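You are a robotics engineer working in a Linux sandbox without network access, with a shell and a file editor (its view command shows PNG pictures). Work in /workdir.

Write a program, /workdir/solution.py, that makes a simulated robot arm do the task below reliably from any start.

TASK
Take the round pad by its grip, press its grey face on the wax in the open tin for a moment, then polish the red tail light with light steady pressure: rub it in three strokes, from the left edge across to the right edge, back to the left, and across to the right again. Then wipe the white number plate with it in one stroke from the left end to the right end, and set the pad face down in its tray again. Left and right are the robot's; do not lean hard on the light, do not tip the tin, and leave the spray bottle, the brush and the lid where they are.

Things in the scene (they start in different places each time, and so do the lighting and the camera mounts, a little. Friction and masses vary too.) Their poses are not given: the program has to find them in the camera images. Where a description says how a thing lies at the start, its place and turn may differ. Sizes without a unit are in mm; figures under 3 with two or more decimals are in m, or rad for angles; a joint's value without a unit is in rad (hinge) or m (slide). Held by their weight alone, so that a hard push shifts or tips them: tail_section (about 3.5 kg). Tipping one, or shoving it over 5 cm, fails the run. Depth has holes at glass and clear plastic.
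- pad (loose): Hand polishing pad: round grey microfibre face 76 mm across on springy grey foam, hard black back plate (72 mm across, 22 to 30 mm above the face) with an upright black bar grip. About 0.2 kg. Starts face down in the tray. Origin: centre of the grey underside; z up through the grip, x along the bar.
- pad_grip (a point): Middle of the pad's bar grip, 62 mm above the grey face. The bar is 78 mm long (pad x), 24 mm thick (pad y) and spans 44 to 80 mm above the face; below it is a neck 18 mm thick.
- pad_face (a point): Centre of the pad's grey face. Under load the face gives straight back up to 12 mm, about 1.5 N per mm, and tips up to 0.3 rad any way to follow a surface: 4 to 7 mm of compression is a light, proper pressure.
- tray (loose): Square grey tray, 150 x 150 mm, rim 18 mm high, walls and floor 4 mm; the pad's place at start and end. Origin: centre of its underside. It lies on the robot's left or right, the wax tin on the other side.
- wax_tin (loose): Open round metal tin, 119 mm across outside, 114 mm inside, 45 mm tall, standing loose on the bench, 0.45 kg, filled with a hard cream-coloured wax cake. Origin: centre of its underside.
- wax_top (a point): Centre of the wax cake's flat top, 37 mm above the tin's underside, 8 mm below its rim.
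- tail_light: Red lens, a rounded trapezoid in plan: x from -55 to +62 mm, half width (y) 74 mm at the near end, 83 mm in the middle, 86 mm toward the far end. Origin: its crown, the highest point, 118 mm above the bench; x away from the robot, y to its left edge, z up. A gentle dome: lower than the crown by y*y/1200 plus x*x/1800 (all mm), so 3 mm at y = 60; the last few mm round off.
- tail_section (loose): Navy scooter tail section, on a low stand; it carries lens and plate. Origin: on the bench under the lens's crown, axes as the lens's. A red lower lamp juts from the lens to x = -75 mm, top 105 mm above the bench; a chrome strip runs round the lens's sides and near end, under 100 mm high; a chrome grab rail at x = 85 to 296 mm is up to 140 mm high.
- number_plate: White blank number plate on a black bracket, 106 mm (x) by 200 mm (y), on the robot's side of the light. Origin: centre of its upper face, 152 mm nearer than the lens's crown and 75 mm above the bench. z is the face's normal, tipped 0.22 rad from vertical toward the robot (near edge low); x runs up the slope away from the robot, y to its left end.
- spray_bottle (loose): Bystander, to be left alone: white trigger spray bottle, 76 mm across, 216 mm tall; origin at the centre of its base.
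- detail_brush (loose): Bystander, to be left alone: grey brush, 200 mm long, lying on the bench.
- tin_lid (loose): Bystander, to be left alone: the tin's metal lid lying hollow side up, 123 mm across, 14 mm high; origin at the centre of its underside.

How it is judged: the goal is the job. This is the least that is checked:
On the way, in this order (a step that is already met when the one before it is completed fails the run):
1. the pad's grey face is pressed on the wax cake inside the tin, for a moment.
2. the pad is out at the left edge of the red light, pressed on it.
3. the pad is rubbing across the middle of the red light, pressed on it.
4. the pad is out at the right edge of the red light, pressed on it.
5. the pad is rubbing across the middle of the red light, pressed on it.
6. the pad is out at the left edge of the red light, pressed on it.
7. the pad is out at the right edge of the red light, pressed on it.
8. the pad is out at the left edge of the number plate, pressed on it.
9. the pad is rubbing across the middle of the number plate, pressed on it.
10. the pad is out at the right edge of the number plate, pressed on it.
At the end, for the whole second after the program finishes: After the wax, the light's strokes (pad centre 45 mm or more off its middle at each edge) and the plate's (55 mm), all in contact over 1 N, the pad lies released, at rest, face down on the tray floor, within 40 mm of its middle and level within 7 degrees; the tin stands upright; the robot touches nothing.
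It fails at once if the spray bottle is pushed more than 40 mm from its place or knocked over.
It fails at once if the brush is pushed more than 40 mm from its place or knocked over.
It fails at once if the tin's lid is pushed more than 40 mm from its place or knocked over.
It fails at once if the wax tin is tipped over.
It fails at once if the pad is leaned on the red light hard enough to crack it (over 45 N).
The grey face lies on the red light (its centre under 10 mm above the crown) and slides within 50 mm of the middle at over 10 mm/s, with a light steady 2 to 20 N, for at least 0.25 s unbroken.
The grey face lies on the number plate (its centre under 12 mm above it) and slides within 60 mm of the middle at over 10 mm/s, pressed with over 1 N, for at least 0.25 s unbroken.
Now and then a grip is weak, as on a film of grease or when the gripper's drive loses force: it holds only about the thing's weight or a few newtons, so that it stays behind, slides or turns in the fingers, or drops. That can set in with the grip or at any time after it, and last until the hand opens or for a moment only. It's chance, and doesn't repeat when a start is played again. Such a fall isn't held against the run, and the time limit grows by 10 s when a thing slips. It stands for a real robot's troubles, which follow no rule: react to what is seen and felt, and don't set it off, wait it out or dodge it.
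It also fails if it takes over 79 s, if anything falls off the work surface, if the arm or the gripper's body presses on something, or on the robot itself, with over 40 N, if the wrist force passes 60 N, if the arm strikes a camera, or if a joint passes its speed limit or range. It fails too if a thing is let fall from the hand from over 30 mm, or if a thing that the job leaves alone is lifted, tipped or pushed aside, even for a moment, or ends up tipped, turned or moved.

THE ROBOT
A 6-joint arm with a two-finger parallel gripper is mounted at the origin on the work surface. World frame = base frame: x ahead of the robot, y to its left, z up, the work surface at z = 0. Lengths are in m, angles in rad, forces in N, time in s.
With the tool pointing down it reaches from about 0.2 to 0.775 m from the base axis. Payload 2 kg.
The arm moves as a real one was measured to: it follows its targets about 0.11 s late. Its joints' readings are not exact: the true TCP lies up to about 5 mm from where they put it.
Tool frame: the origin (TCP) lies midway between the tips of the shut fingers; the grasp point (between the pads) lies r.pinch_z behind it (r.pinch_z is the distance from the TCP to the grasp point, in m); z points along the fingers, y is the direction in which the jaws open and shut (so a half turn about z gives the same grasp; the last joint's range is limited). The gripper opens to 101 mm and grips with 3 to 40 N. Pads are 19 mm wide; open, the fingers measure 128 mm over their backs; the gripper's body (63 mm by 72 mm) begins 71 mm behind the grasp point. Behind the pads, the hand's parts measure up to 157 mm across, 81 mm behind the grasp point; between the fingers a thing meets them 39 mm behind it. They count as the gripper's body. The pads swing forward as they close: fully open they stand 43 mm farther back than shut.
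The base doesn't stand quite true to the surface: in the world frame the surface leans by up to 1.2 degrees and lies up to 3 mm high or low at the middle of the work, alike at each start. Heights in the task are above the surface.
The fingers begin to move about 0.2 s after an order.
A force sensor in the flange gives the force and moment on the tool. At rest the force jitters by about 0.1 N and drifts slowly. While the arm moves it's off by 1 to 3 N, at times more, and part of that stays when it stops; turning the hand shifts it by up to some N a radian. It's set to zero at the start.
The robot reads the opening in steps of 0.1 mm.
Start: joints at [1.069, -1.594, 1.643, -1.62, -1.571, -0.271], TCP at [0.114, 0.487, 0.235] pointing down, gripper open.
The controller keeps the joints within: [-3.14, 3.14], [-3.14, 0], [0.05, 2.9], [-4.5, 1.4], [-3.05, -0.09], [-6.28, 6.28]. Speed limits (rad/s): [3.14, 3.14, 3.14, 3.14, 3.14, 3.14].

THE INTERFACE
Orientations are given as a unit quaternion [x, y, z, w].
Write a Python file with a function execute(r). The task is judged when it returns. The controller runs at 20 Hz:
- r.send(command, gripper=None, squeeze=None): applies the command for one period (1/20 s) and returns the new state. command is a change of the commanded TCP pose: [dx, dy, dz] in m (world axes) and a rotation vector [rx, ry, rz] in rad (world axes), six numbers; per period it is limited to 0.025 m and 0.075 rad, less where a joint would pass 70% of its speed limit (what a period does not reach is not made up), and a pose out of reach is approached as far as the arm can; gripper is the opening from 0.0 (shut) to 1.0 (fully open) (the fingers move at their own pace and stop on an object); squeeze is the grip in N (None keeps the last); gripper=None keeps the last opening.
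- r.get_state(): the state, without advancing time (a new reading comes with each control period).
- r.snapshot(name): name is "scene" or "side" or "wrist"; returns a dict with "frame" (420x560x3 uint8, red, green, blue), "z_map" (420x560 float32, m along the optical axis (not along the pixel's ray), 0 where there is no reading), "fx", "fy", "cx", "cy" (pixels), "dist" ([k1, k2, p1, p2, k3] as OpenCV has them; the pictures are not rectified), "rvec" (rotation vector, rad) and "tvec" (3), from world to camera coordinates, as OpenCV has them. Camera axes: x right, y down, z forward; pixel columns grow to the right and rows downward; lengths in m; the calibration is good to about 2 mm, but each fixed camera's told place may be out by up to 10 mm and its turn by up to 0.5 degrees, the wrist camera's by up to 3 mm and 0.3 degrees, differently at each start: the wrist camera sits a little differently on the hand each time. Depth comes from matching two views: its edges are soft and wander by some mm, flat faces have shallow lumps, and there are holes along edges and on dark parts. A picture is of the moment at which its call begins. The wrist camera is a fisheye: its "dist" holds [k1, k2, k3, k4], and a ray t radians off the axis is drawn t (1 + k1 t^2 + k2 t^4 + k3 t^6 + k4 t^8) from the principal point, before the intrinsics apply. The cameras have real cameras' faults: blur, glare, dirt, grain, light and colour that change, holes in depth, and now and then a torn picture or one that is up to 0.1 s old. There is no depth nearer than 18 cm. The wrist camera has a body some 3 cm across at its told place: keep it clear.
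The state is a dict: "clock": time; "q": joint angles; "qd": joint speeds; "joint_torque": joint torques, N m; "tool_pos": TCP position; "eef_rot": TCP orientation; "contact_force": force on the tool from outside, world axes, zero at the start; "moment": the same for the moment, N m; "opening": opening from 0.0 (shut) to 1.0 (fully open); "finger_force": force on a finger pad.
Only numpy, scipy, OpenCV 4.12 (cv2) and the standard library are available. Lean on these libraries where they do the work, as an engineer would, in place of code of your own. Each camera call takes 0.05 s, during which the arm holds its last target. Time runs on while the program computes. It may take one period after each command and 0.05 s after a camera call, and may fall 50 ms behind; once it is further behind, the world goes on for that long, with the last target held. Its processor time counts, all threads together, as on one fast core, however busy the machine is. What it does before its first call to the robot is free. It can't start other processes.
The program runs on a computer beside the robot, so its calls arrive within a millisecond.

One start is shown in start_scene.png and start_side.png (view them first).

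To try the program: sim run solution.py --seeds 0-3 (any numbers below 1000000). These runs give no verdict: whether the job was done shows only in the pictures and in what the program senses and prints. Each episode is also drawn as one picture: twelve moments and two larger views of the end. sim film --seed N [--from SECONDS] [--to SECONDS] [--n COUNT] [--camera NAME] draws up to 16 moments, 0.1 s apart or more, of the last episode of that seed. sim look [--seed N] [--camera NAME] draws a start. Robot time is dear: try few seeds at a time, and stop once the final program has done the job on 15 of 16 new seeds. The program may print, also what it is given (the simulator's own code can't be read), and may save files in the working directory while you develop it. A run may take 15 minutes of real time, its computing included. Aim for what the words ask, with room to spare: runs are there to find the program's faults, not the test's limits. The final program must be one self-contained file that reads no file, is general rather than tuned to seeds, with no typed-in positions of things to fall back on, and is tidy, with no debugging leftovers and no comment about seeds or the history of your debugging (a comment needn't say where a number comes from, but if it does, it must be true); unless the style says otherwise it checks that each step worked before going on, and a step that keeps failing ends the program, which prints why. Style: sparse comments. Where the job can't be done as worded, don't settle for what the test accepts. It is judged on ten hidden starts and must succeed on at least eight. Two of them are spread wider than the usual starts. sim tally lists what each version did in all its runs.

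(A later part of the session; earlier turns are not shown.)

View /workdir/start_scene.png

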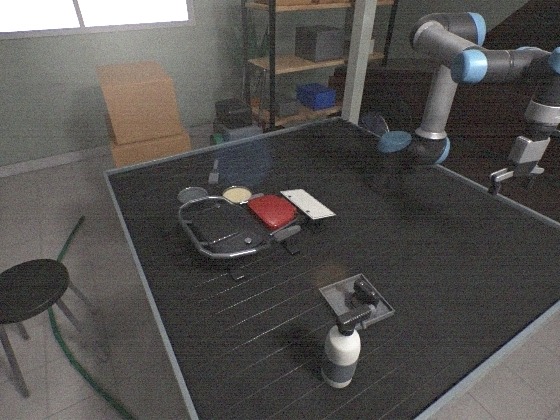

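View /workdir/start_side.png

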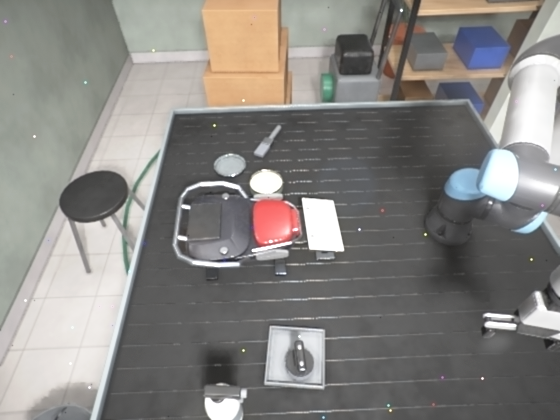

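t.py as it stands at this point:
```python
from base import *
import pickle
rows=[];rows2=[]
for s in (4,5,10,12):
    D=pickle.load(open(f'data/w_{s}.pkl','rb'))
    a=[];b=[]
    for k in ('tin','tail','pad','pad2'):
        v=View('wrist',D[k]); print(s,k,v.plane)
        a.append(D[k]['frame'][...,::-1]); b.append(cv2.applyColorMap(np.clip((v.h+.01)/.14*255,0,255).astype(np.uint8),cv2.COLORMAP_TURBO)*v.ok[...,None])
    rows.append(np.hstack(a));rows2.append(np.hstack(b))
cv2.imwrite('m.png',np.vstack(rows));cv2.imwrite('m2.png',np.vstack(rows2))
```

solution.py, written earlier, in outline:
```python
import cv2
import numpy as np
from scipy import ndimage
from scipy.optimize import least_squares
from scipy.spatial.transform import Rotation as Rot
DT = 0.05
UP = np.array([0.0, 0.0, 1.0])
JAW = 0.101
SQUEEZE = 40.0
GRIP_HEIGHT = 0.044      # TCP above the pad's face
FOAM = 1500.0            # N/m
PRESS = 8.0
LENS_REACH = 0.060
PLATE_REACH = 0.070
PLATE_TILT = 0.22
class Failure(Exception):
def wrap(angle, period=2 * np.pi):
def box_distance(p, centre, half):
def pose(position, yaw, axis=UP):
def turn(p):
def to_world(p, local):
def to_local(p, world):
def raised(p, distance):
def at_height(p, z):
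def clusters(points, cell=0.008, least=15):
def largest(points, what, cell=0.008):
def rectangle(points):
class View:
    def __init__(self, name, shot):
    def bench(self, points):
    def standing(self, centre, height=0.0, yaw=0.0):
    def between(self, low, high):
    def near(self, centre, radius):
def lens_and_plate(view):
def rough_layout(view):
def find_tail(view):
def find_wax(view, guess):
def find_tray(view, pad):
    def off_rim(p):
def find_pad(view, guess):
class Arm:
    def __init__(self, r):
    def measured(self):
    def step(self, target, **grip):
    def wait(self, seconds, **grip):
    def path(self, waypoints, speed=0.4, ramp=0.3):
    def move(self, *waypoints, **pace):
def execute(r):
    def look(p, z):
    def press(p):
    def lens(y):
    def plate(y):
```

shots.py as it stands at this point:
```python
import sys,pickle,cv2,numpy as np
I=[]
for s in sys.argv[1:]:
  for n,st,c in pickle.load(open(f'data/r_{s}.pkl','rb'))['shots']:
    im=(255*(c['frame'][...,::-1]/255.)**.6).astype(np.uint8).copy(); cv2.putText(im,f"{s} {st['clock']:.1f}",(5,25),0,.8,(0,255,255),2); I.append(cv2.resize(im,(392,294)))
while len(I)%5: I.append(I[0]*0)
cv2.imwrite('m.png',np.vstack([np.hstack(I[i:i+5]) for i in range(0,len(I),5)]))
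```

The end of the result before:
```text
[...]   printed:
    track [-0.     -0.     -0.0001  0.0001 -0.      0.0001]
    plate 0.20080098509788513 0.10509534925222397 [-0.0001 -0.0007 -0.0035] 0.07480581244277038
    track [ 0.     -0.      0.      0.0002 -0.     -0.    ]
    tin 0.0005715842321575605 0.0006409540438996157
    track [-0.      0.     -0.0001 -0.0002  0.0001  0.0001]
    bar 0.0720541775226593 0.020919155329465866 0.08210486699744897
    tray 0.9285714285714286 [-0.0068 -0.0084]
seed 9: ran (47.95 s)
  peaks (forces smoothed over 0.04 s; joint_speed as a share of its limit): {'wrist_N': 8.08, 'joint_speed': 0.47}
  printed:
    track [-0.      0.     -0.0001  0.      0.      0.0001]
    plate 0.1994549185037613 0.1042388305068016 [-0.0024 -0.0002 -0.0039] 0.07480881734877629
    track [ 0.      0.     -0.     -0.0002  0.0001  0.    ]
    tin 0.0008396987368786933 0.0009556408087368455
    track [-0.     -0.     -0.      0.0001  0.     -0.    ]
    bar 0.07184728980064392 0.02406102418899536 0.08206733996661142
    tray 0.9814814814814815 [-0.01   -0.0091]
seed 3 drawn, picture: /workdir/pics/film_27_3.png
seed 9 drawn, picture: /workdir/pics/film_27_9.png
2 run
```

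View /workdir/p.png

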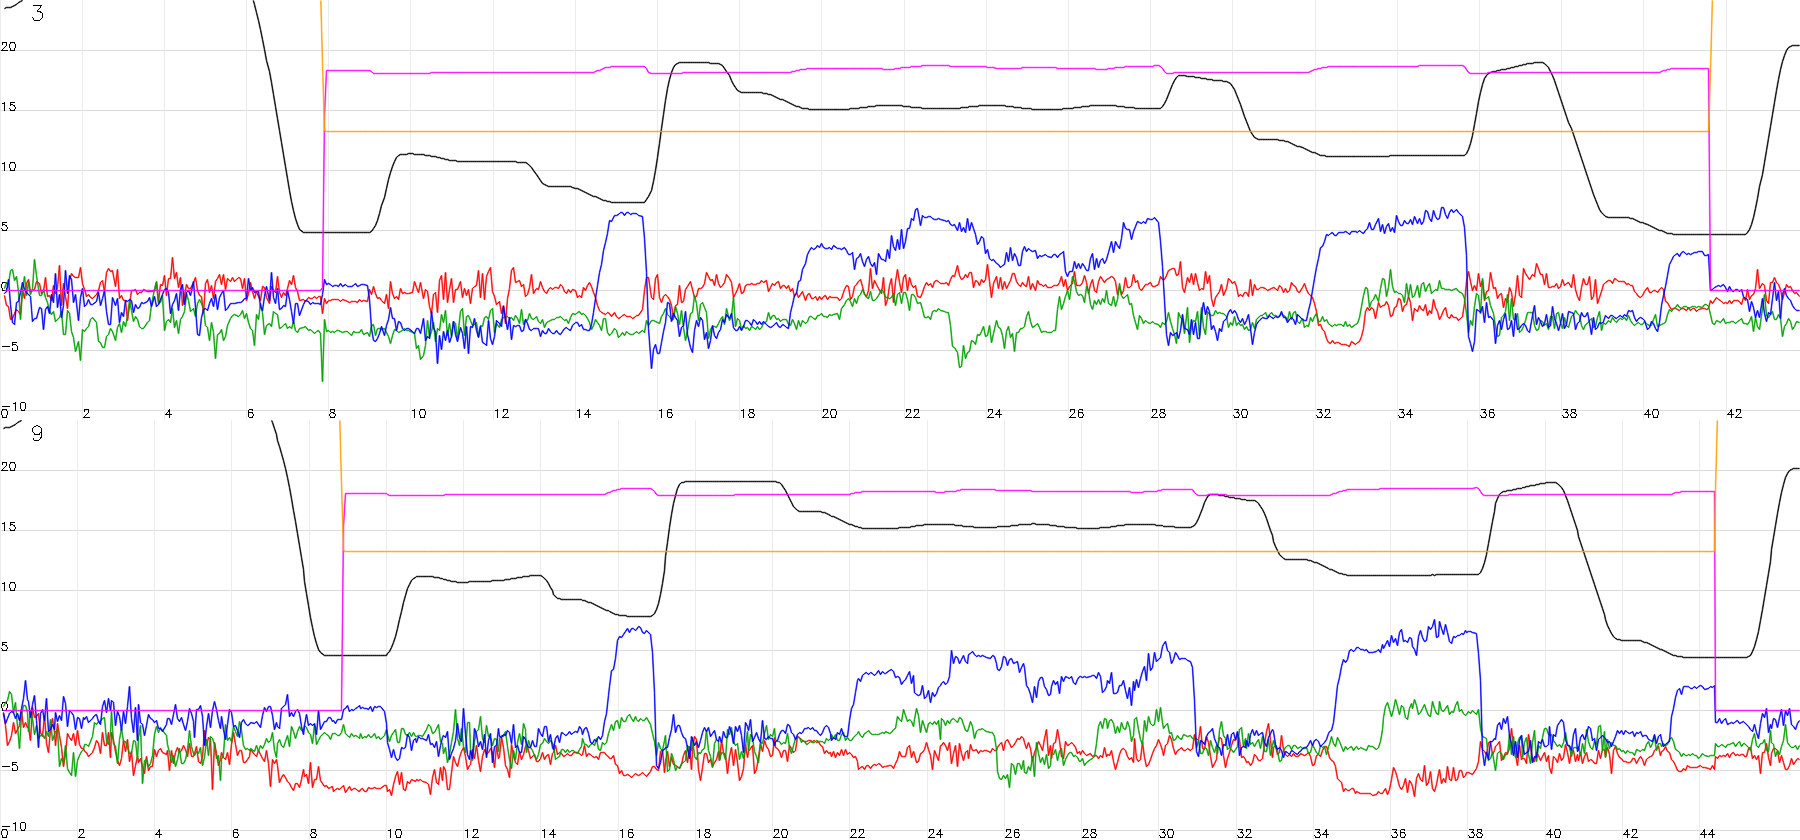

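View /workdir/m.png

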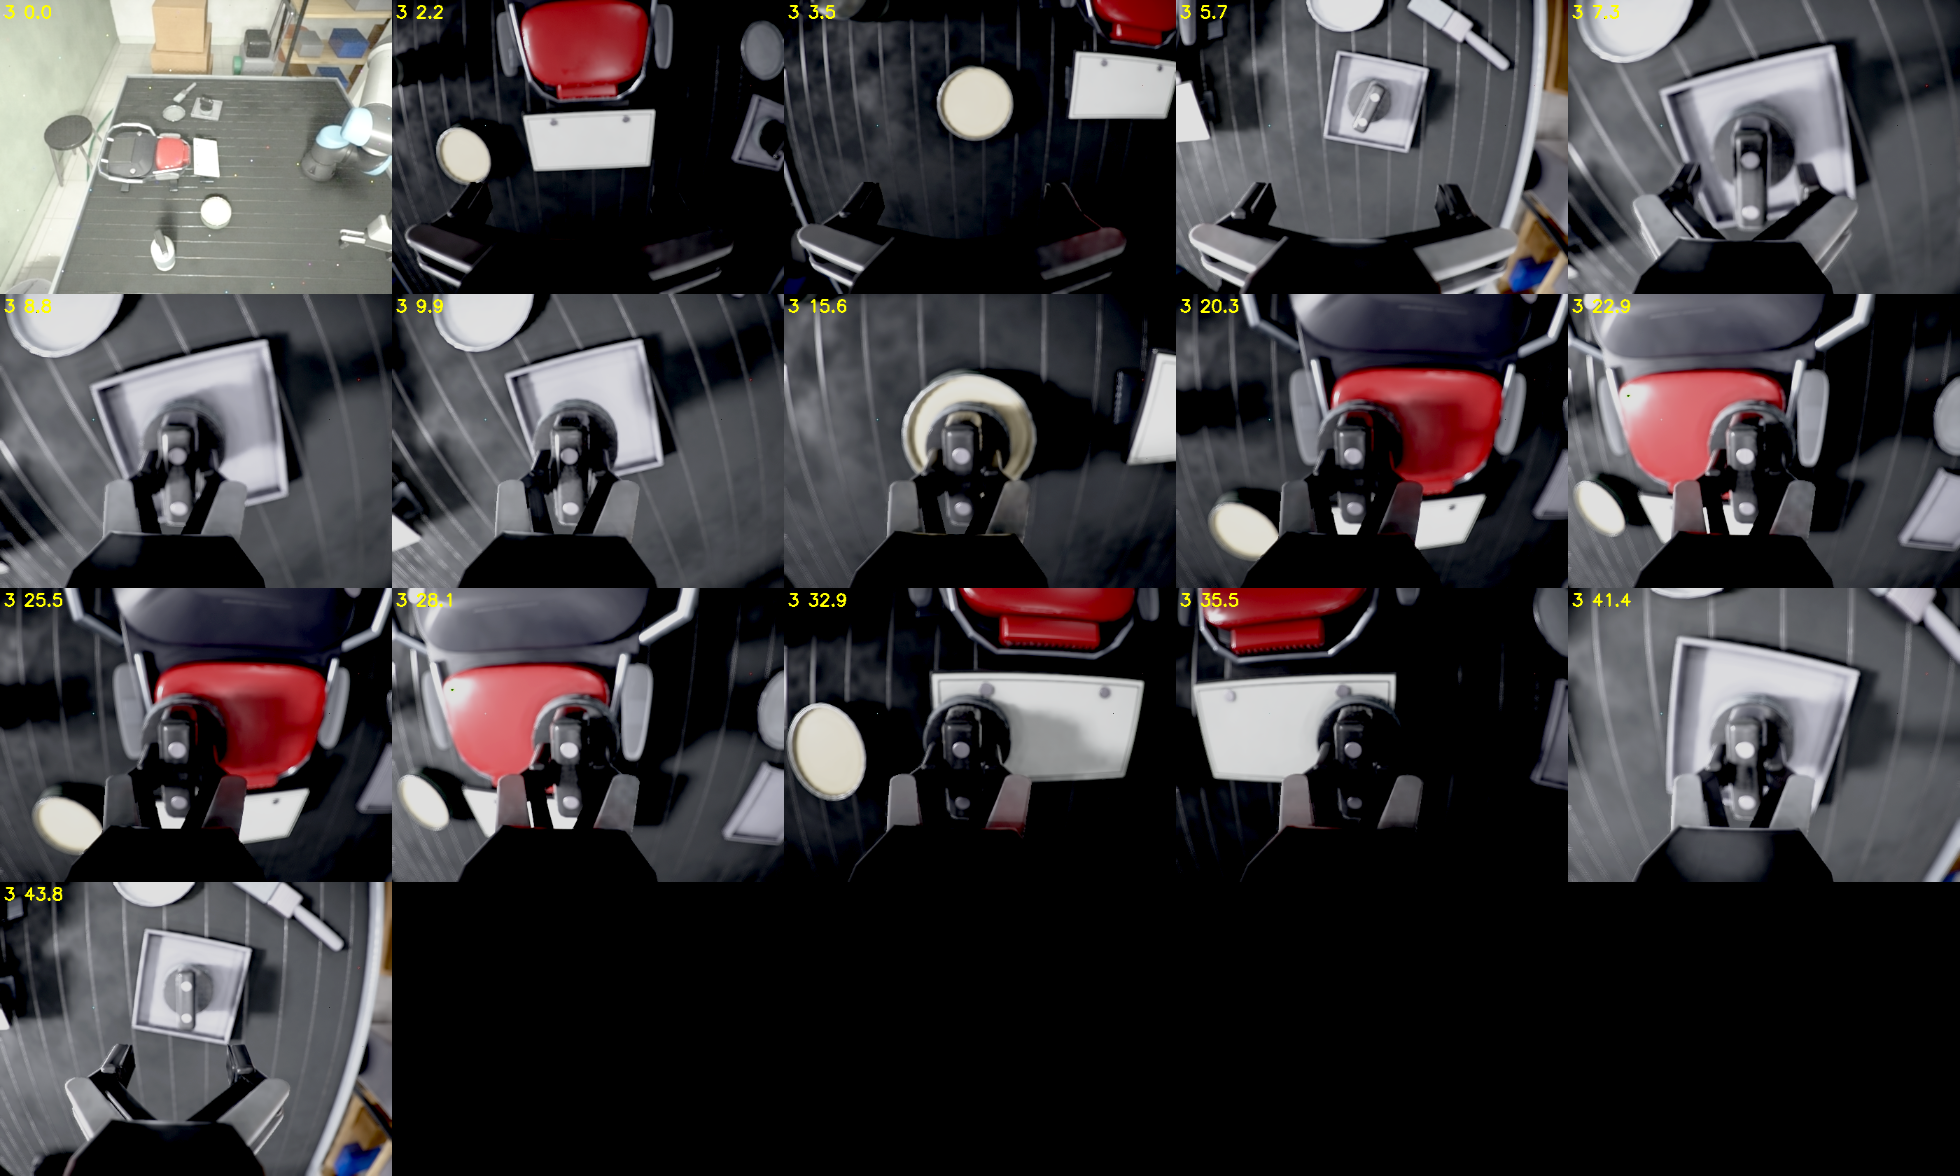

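```bash
cd /workdir; ls . data | head -60; cat > t.py <<'E'
from solution import *
import pickle
np.set_printoptions(precision=4,suppress=True,linewidth=200)
I=[]
for s in (3,9):
  D=pickle.load(open(f'data/r_{s}.pkl','rb'))
  for k,(n,st,c) in enumerate(D['shots']):
    if k in(3,15):
        v=View(n,c); m=v.between(.075,.095)&v.near(st['tool_pos'],.06); m&=v.grey>.75*v.grey[m].max()
        cl=clusters(v.xyz[m],.002); print('studs',[(len(x),np.ptp(x,axis=0),np.median(x[:,2]-v.bench(x))) for x in cl],np.linalg.norm(cl[0].mean(0)-cl[1].mean(0)))
    if k in (4,6,8,12):
        View(n,c); R=Rot.from_rotvec(c['rvec']).as_matrix()
        P=(View.rays[n]*c['z_map'][...,None]-c['tvec'])@R
        T=(P-st['tool_pos'])@Rot.from_quat(st['eef_rot']).as_matrix()
        print((-c['tvec']@R-st['tool_pos'])@Rot.from_quat(st['eef_rot']).as_matrix())
        d=cv2.applyColorMap(np.clip((.05-T[...,2])/.1*255,0,255).astype(np.uint8),cv2.COLORMAP_TURBO)*(c['z_map']>0)[...,None]
        I.append(cv2.resize(np.vstack([c['frame'][130:350,160:370,::-1],d[130:350,160:370]]),None,fx=2,fy=2))
  L=D['log']
  print([(round(l['clock'],2),round(l['opening']*101,1),round(l['finger_force'],1)) for l in L if l['k'].get('gripper') is not None])
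cv2.imwrite('m.png',np.vstack([np.hstack(I[:4]),np.hstack(I[4:])]))
E
python3 t.py
```

View /workdir/m.png

```text
.:
base.py
data
dev.py
go.sh
m.png
m2.png
p.png
pics
plot.py
rec0.py
rec1.py
ren.py
shots.py
solution.py
start_scene.png
start_side.png
t.py
viz.py
wrap.txt

data:
f_0.pkl
f_1.pkl
f_10.pkl
f_11.pkl
f_12.pkl
f_13.pkl
f_14.pkl
f_15.pkl
f_16.pkl
f_17.pkl
f_18.pkl
f_19.pkl
f_2.pkl
f_3.pkl
f_4.pkl
f_5.pkl
f_6.pkl
f_7.pkl
f_8.pkl
f_9.pkl
r_3.pkl
r_9.pkl
w_10.pkl
w_12.pkl
w_4.pkl
w_5.pkl
Traceback (most recent call last):
  File "/workdir/t.py", line 10, in <module>
    cl=clusters(v.xyz[m],.002); print('studs',[(len(x),np.ptp(x,axis=0),np.median(x[:,2]-v.bench(x))) for x in cl],np.linalg.norm(cl[0].mean(0)-cl[1].mean(0)))
                                                                                                                                                ~~^^^
IndexError: list index out of range
```

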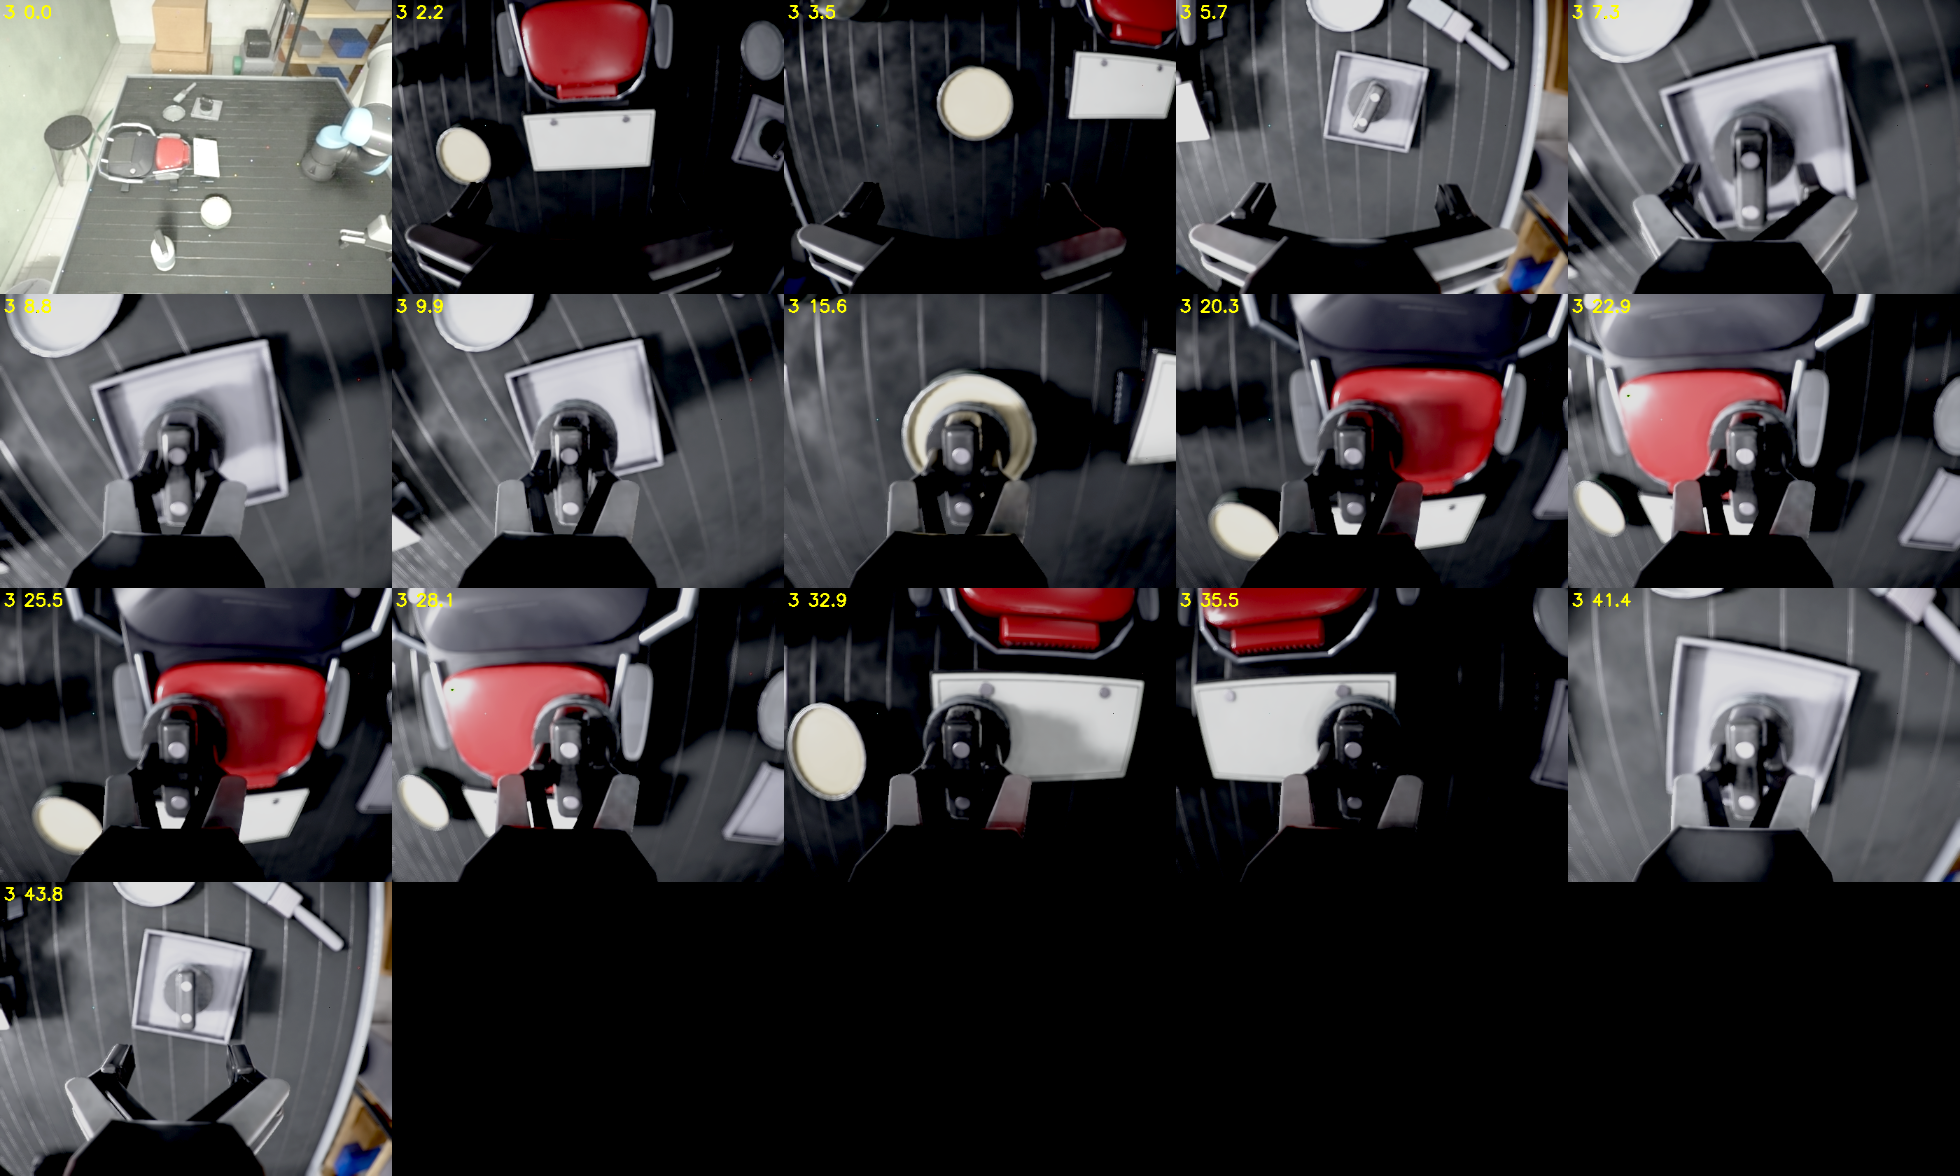

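```bash
cd /workdir; sed -i 's/cl\[0\].mean(0)-cl\[1\].mean(0)/cl[0].mean(0)-cl[-1].mean(0)/; s/\.75\*v.grey/.65*v.grey/' t.py; python3 t.py
```

View /workdir/m.png

```text
studs [(556, array([0.0561, 0.0361, 0.0096]), np.float64(0.08208649100463619))] 0.0
[ 0.0874  0.0104 -0.1736]
[ 0.0874  0.0104 -0.1736]
[ 0.0874  0.0104 -0.1736]
[ 0.0874  0.0104 -0.1736]
studs [(377, array([0.0432, 0.0153, 0.0063]), np.float64(0.08210189731282148)), (184, array([0.0128, 0.0155, 0.0067]), np.float64(0.08279851353110687))] 0.038028692468310726
[(5.8, 101.0, 0.0), (7.4, 65.6, 0.0), (7.45, 65.6, 0.0), (7.5, 65.6, 0.0), (7.55, 65.6, 0.0), (7.6, 60.6, 0.0), (7.65, 54.2, 0.0), (7.7, 47.9, 0.0), (7.75, 41.5, 0.0), (7.8, 35.2, 0.0), (7.85, 28.9, 0.3), (7.9, 23.3, 29.1), (7.95, 23.2, 36.6), (8.0, 23.2, 36.6), (8.05, 23.2, 36.6), (8.1, 23.2, 36.6), (8.15, 23.2, 36.6), (8.2, 23.2, 36.6), (8.25, 23.2, 36.6), (8.3, 23.2, 36.6), (8.35, 23.2, 36.6), (8.4, 23.2, 36.6), (8.45, 23.2, 36.6), (8.5, 23.2, 36.6), (8.55, 23.2, 36.6), (8.6, 23.2, 36.6), (8.65, 23.2, 36.6), (8.7, 23.2, 36.6), (8.75, 23.2, 36.6), (8.8, 23.2, 36.6), (8.85, 23.2, 36.6), (41.45, 23.2, 36.9), (41.5, 23.2, 36.9), (41.55, 23.2, 36.9), (41.6, 23.2, 36.9), (41.65, 28.3, 0.0), (41.7, 34.6, 0.0), (41.75, 41.0, 0.0), (41.8, 47.4, 0.0), (41.85, 53.7, 0.0), (41.9, 60.1, 0.0), (41.95, 65.3, 0.0), (42.0, 65.6, 0.0), (42.05, 65.6, 0.0), (42.1, 65.6, 0.0), (42.15, 65.6, 0.0), (42.2, 65.6, 0.0), (42.25, 65.6, 0.0), (42.3, 65.6, 0.0), (42.35, 65.6, 0.0), (42.4, 65.6, 0.0)]
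studs [(467, array([0.0522, 0.043 , 0.0062]), np.float64(0.08195140250974683))] 0.0
[ 0.0874  0.0104 -0.1736]
[ 0.0874  0.0104 -0.1736]
[ 0.0874  0.0104 -0.1736]
[ 0.0874  0.0104 -0.1736]
studs [(167, array([0.0122, 0.0108, 0.0053]), np.float64(0.08309285326015975)), (151, array([0.0115, 0.0112, 0.0035]), np.float64(0.08291969586047383)), (21, array([0.0051, 0.0043, 0.0071]), np.float64(0.08133290494211629))] 0.015815080137361236
[(6.6, 101.0, 0.0), (8.4, 65.6, 0.0), (8.45, 65.6, 0.0), (8.5, 65.6, 0.0), (8.55, 65.6, 0.0), (8.6, 60.6, 0.0), (8.65, 54.2, 0.0), (8.7, 47.9, 0.0), (8.75, 41.5, 0.0), (8.8, 35.2, 0.0), (8.85, 28.9, 0.0), (8.9, 23.3, 30.6), (8.95, 23.2, 36.0), (9.0, 23.2, 36.0), (9.05, 23.2, 36.0), (9.1, 23.2, 36.0), (9.15, 23.2, 36.0), (9.2, 23.2, 36.0), (9.25, 23.2, 36.0), (9.3, 23.2, 36.0), (9.35, 23.2, 36.0), (9.4, 23.2, 36.0), (9.45, 23.2, 36.0), (9.5, 23.2, 36.0), (9.55, 23.2, 36.0), (9.6, 23.2, 36.0), (9.65, 23.2, 36.0), (9.7, 23.2, 36.0), (9.75, 23.2, 36.0), (9.8, 23.2, 36.0), (9.85, 23.2, 36.0), (44.25, 23.2, 36.4), (44.3, 23.2, 36.4), (44.35, 23.2, 36.4), (44.4, 23.2, 36.4), (44.45, 28.4, 0.0), (44.5, 34.6, 0.0), (44.55, 41.0, 0.0), (44.6, 47.4, 0.0), (44.65, 53.7, 0.0), (44.7, 60.1, 0.0), (44.75, 65.3, 0.0), (44.8, 65.6, 0.0), (44.85, 65.6, 0.0), (44.9, 65.6, 0.0), (44.95, 65.6, 0.0), (45.0, 65.6, 0.0), (45.05, 65.6, 0.0), (45.1, 65.6, 0.0), (45.15, 65.6, 0.0), (45.2, 65.6, 0.0)]
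```

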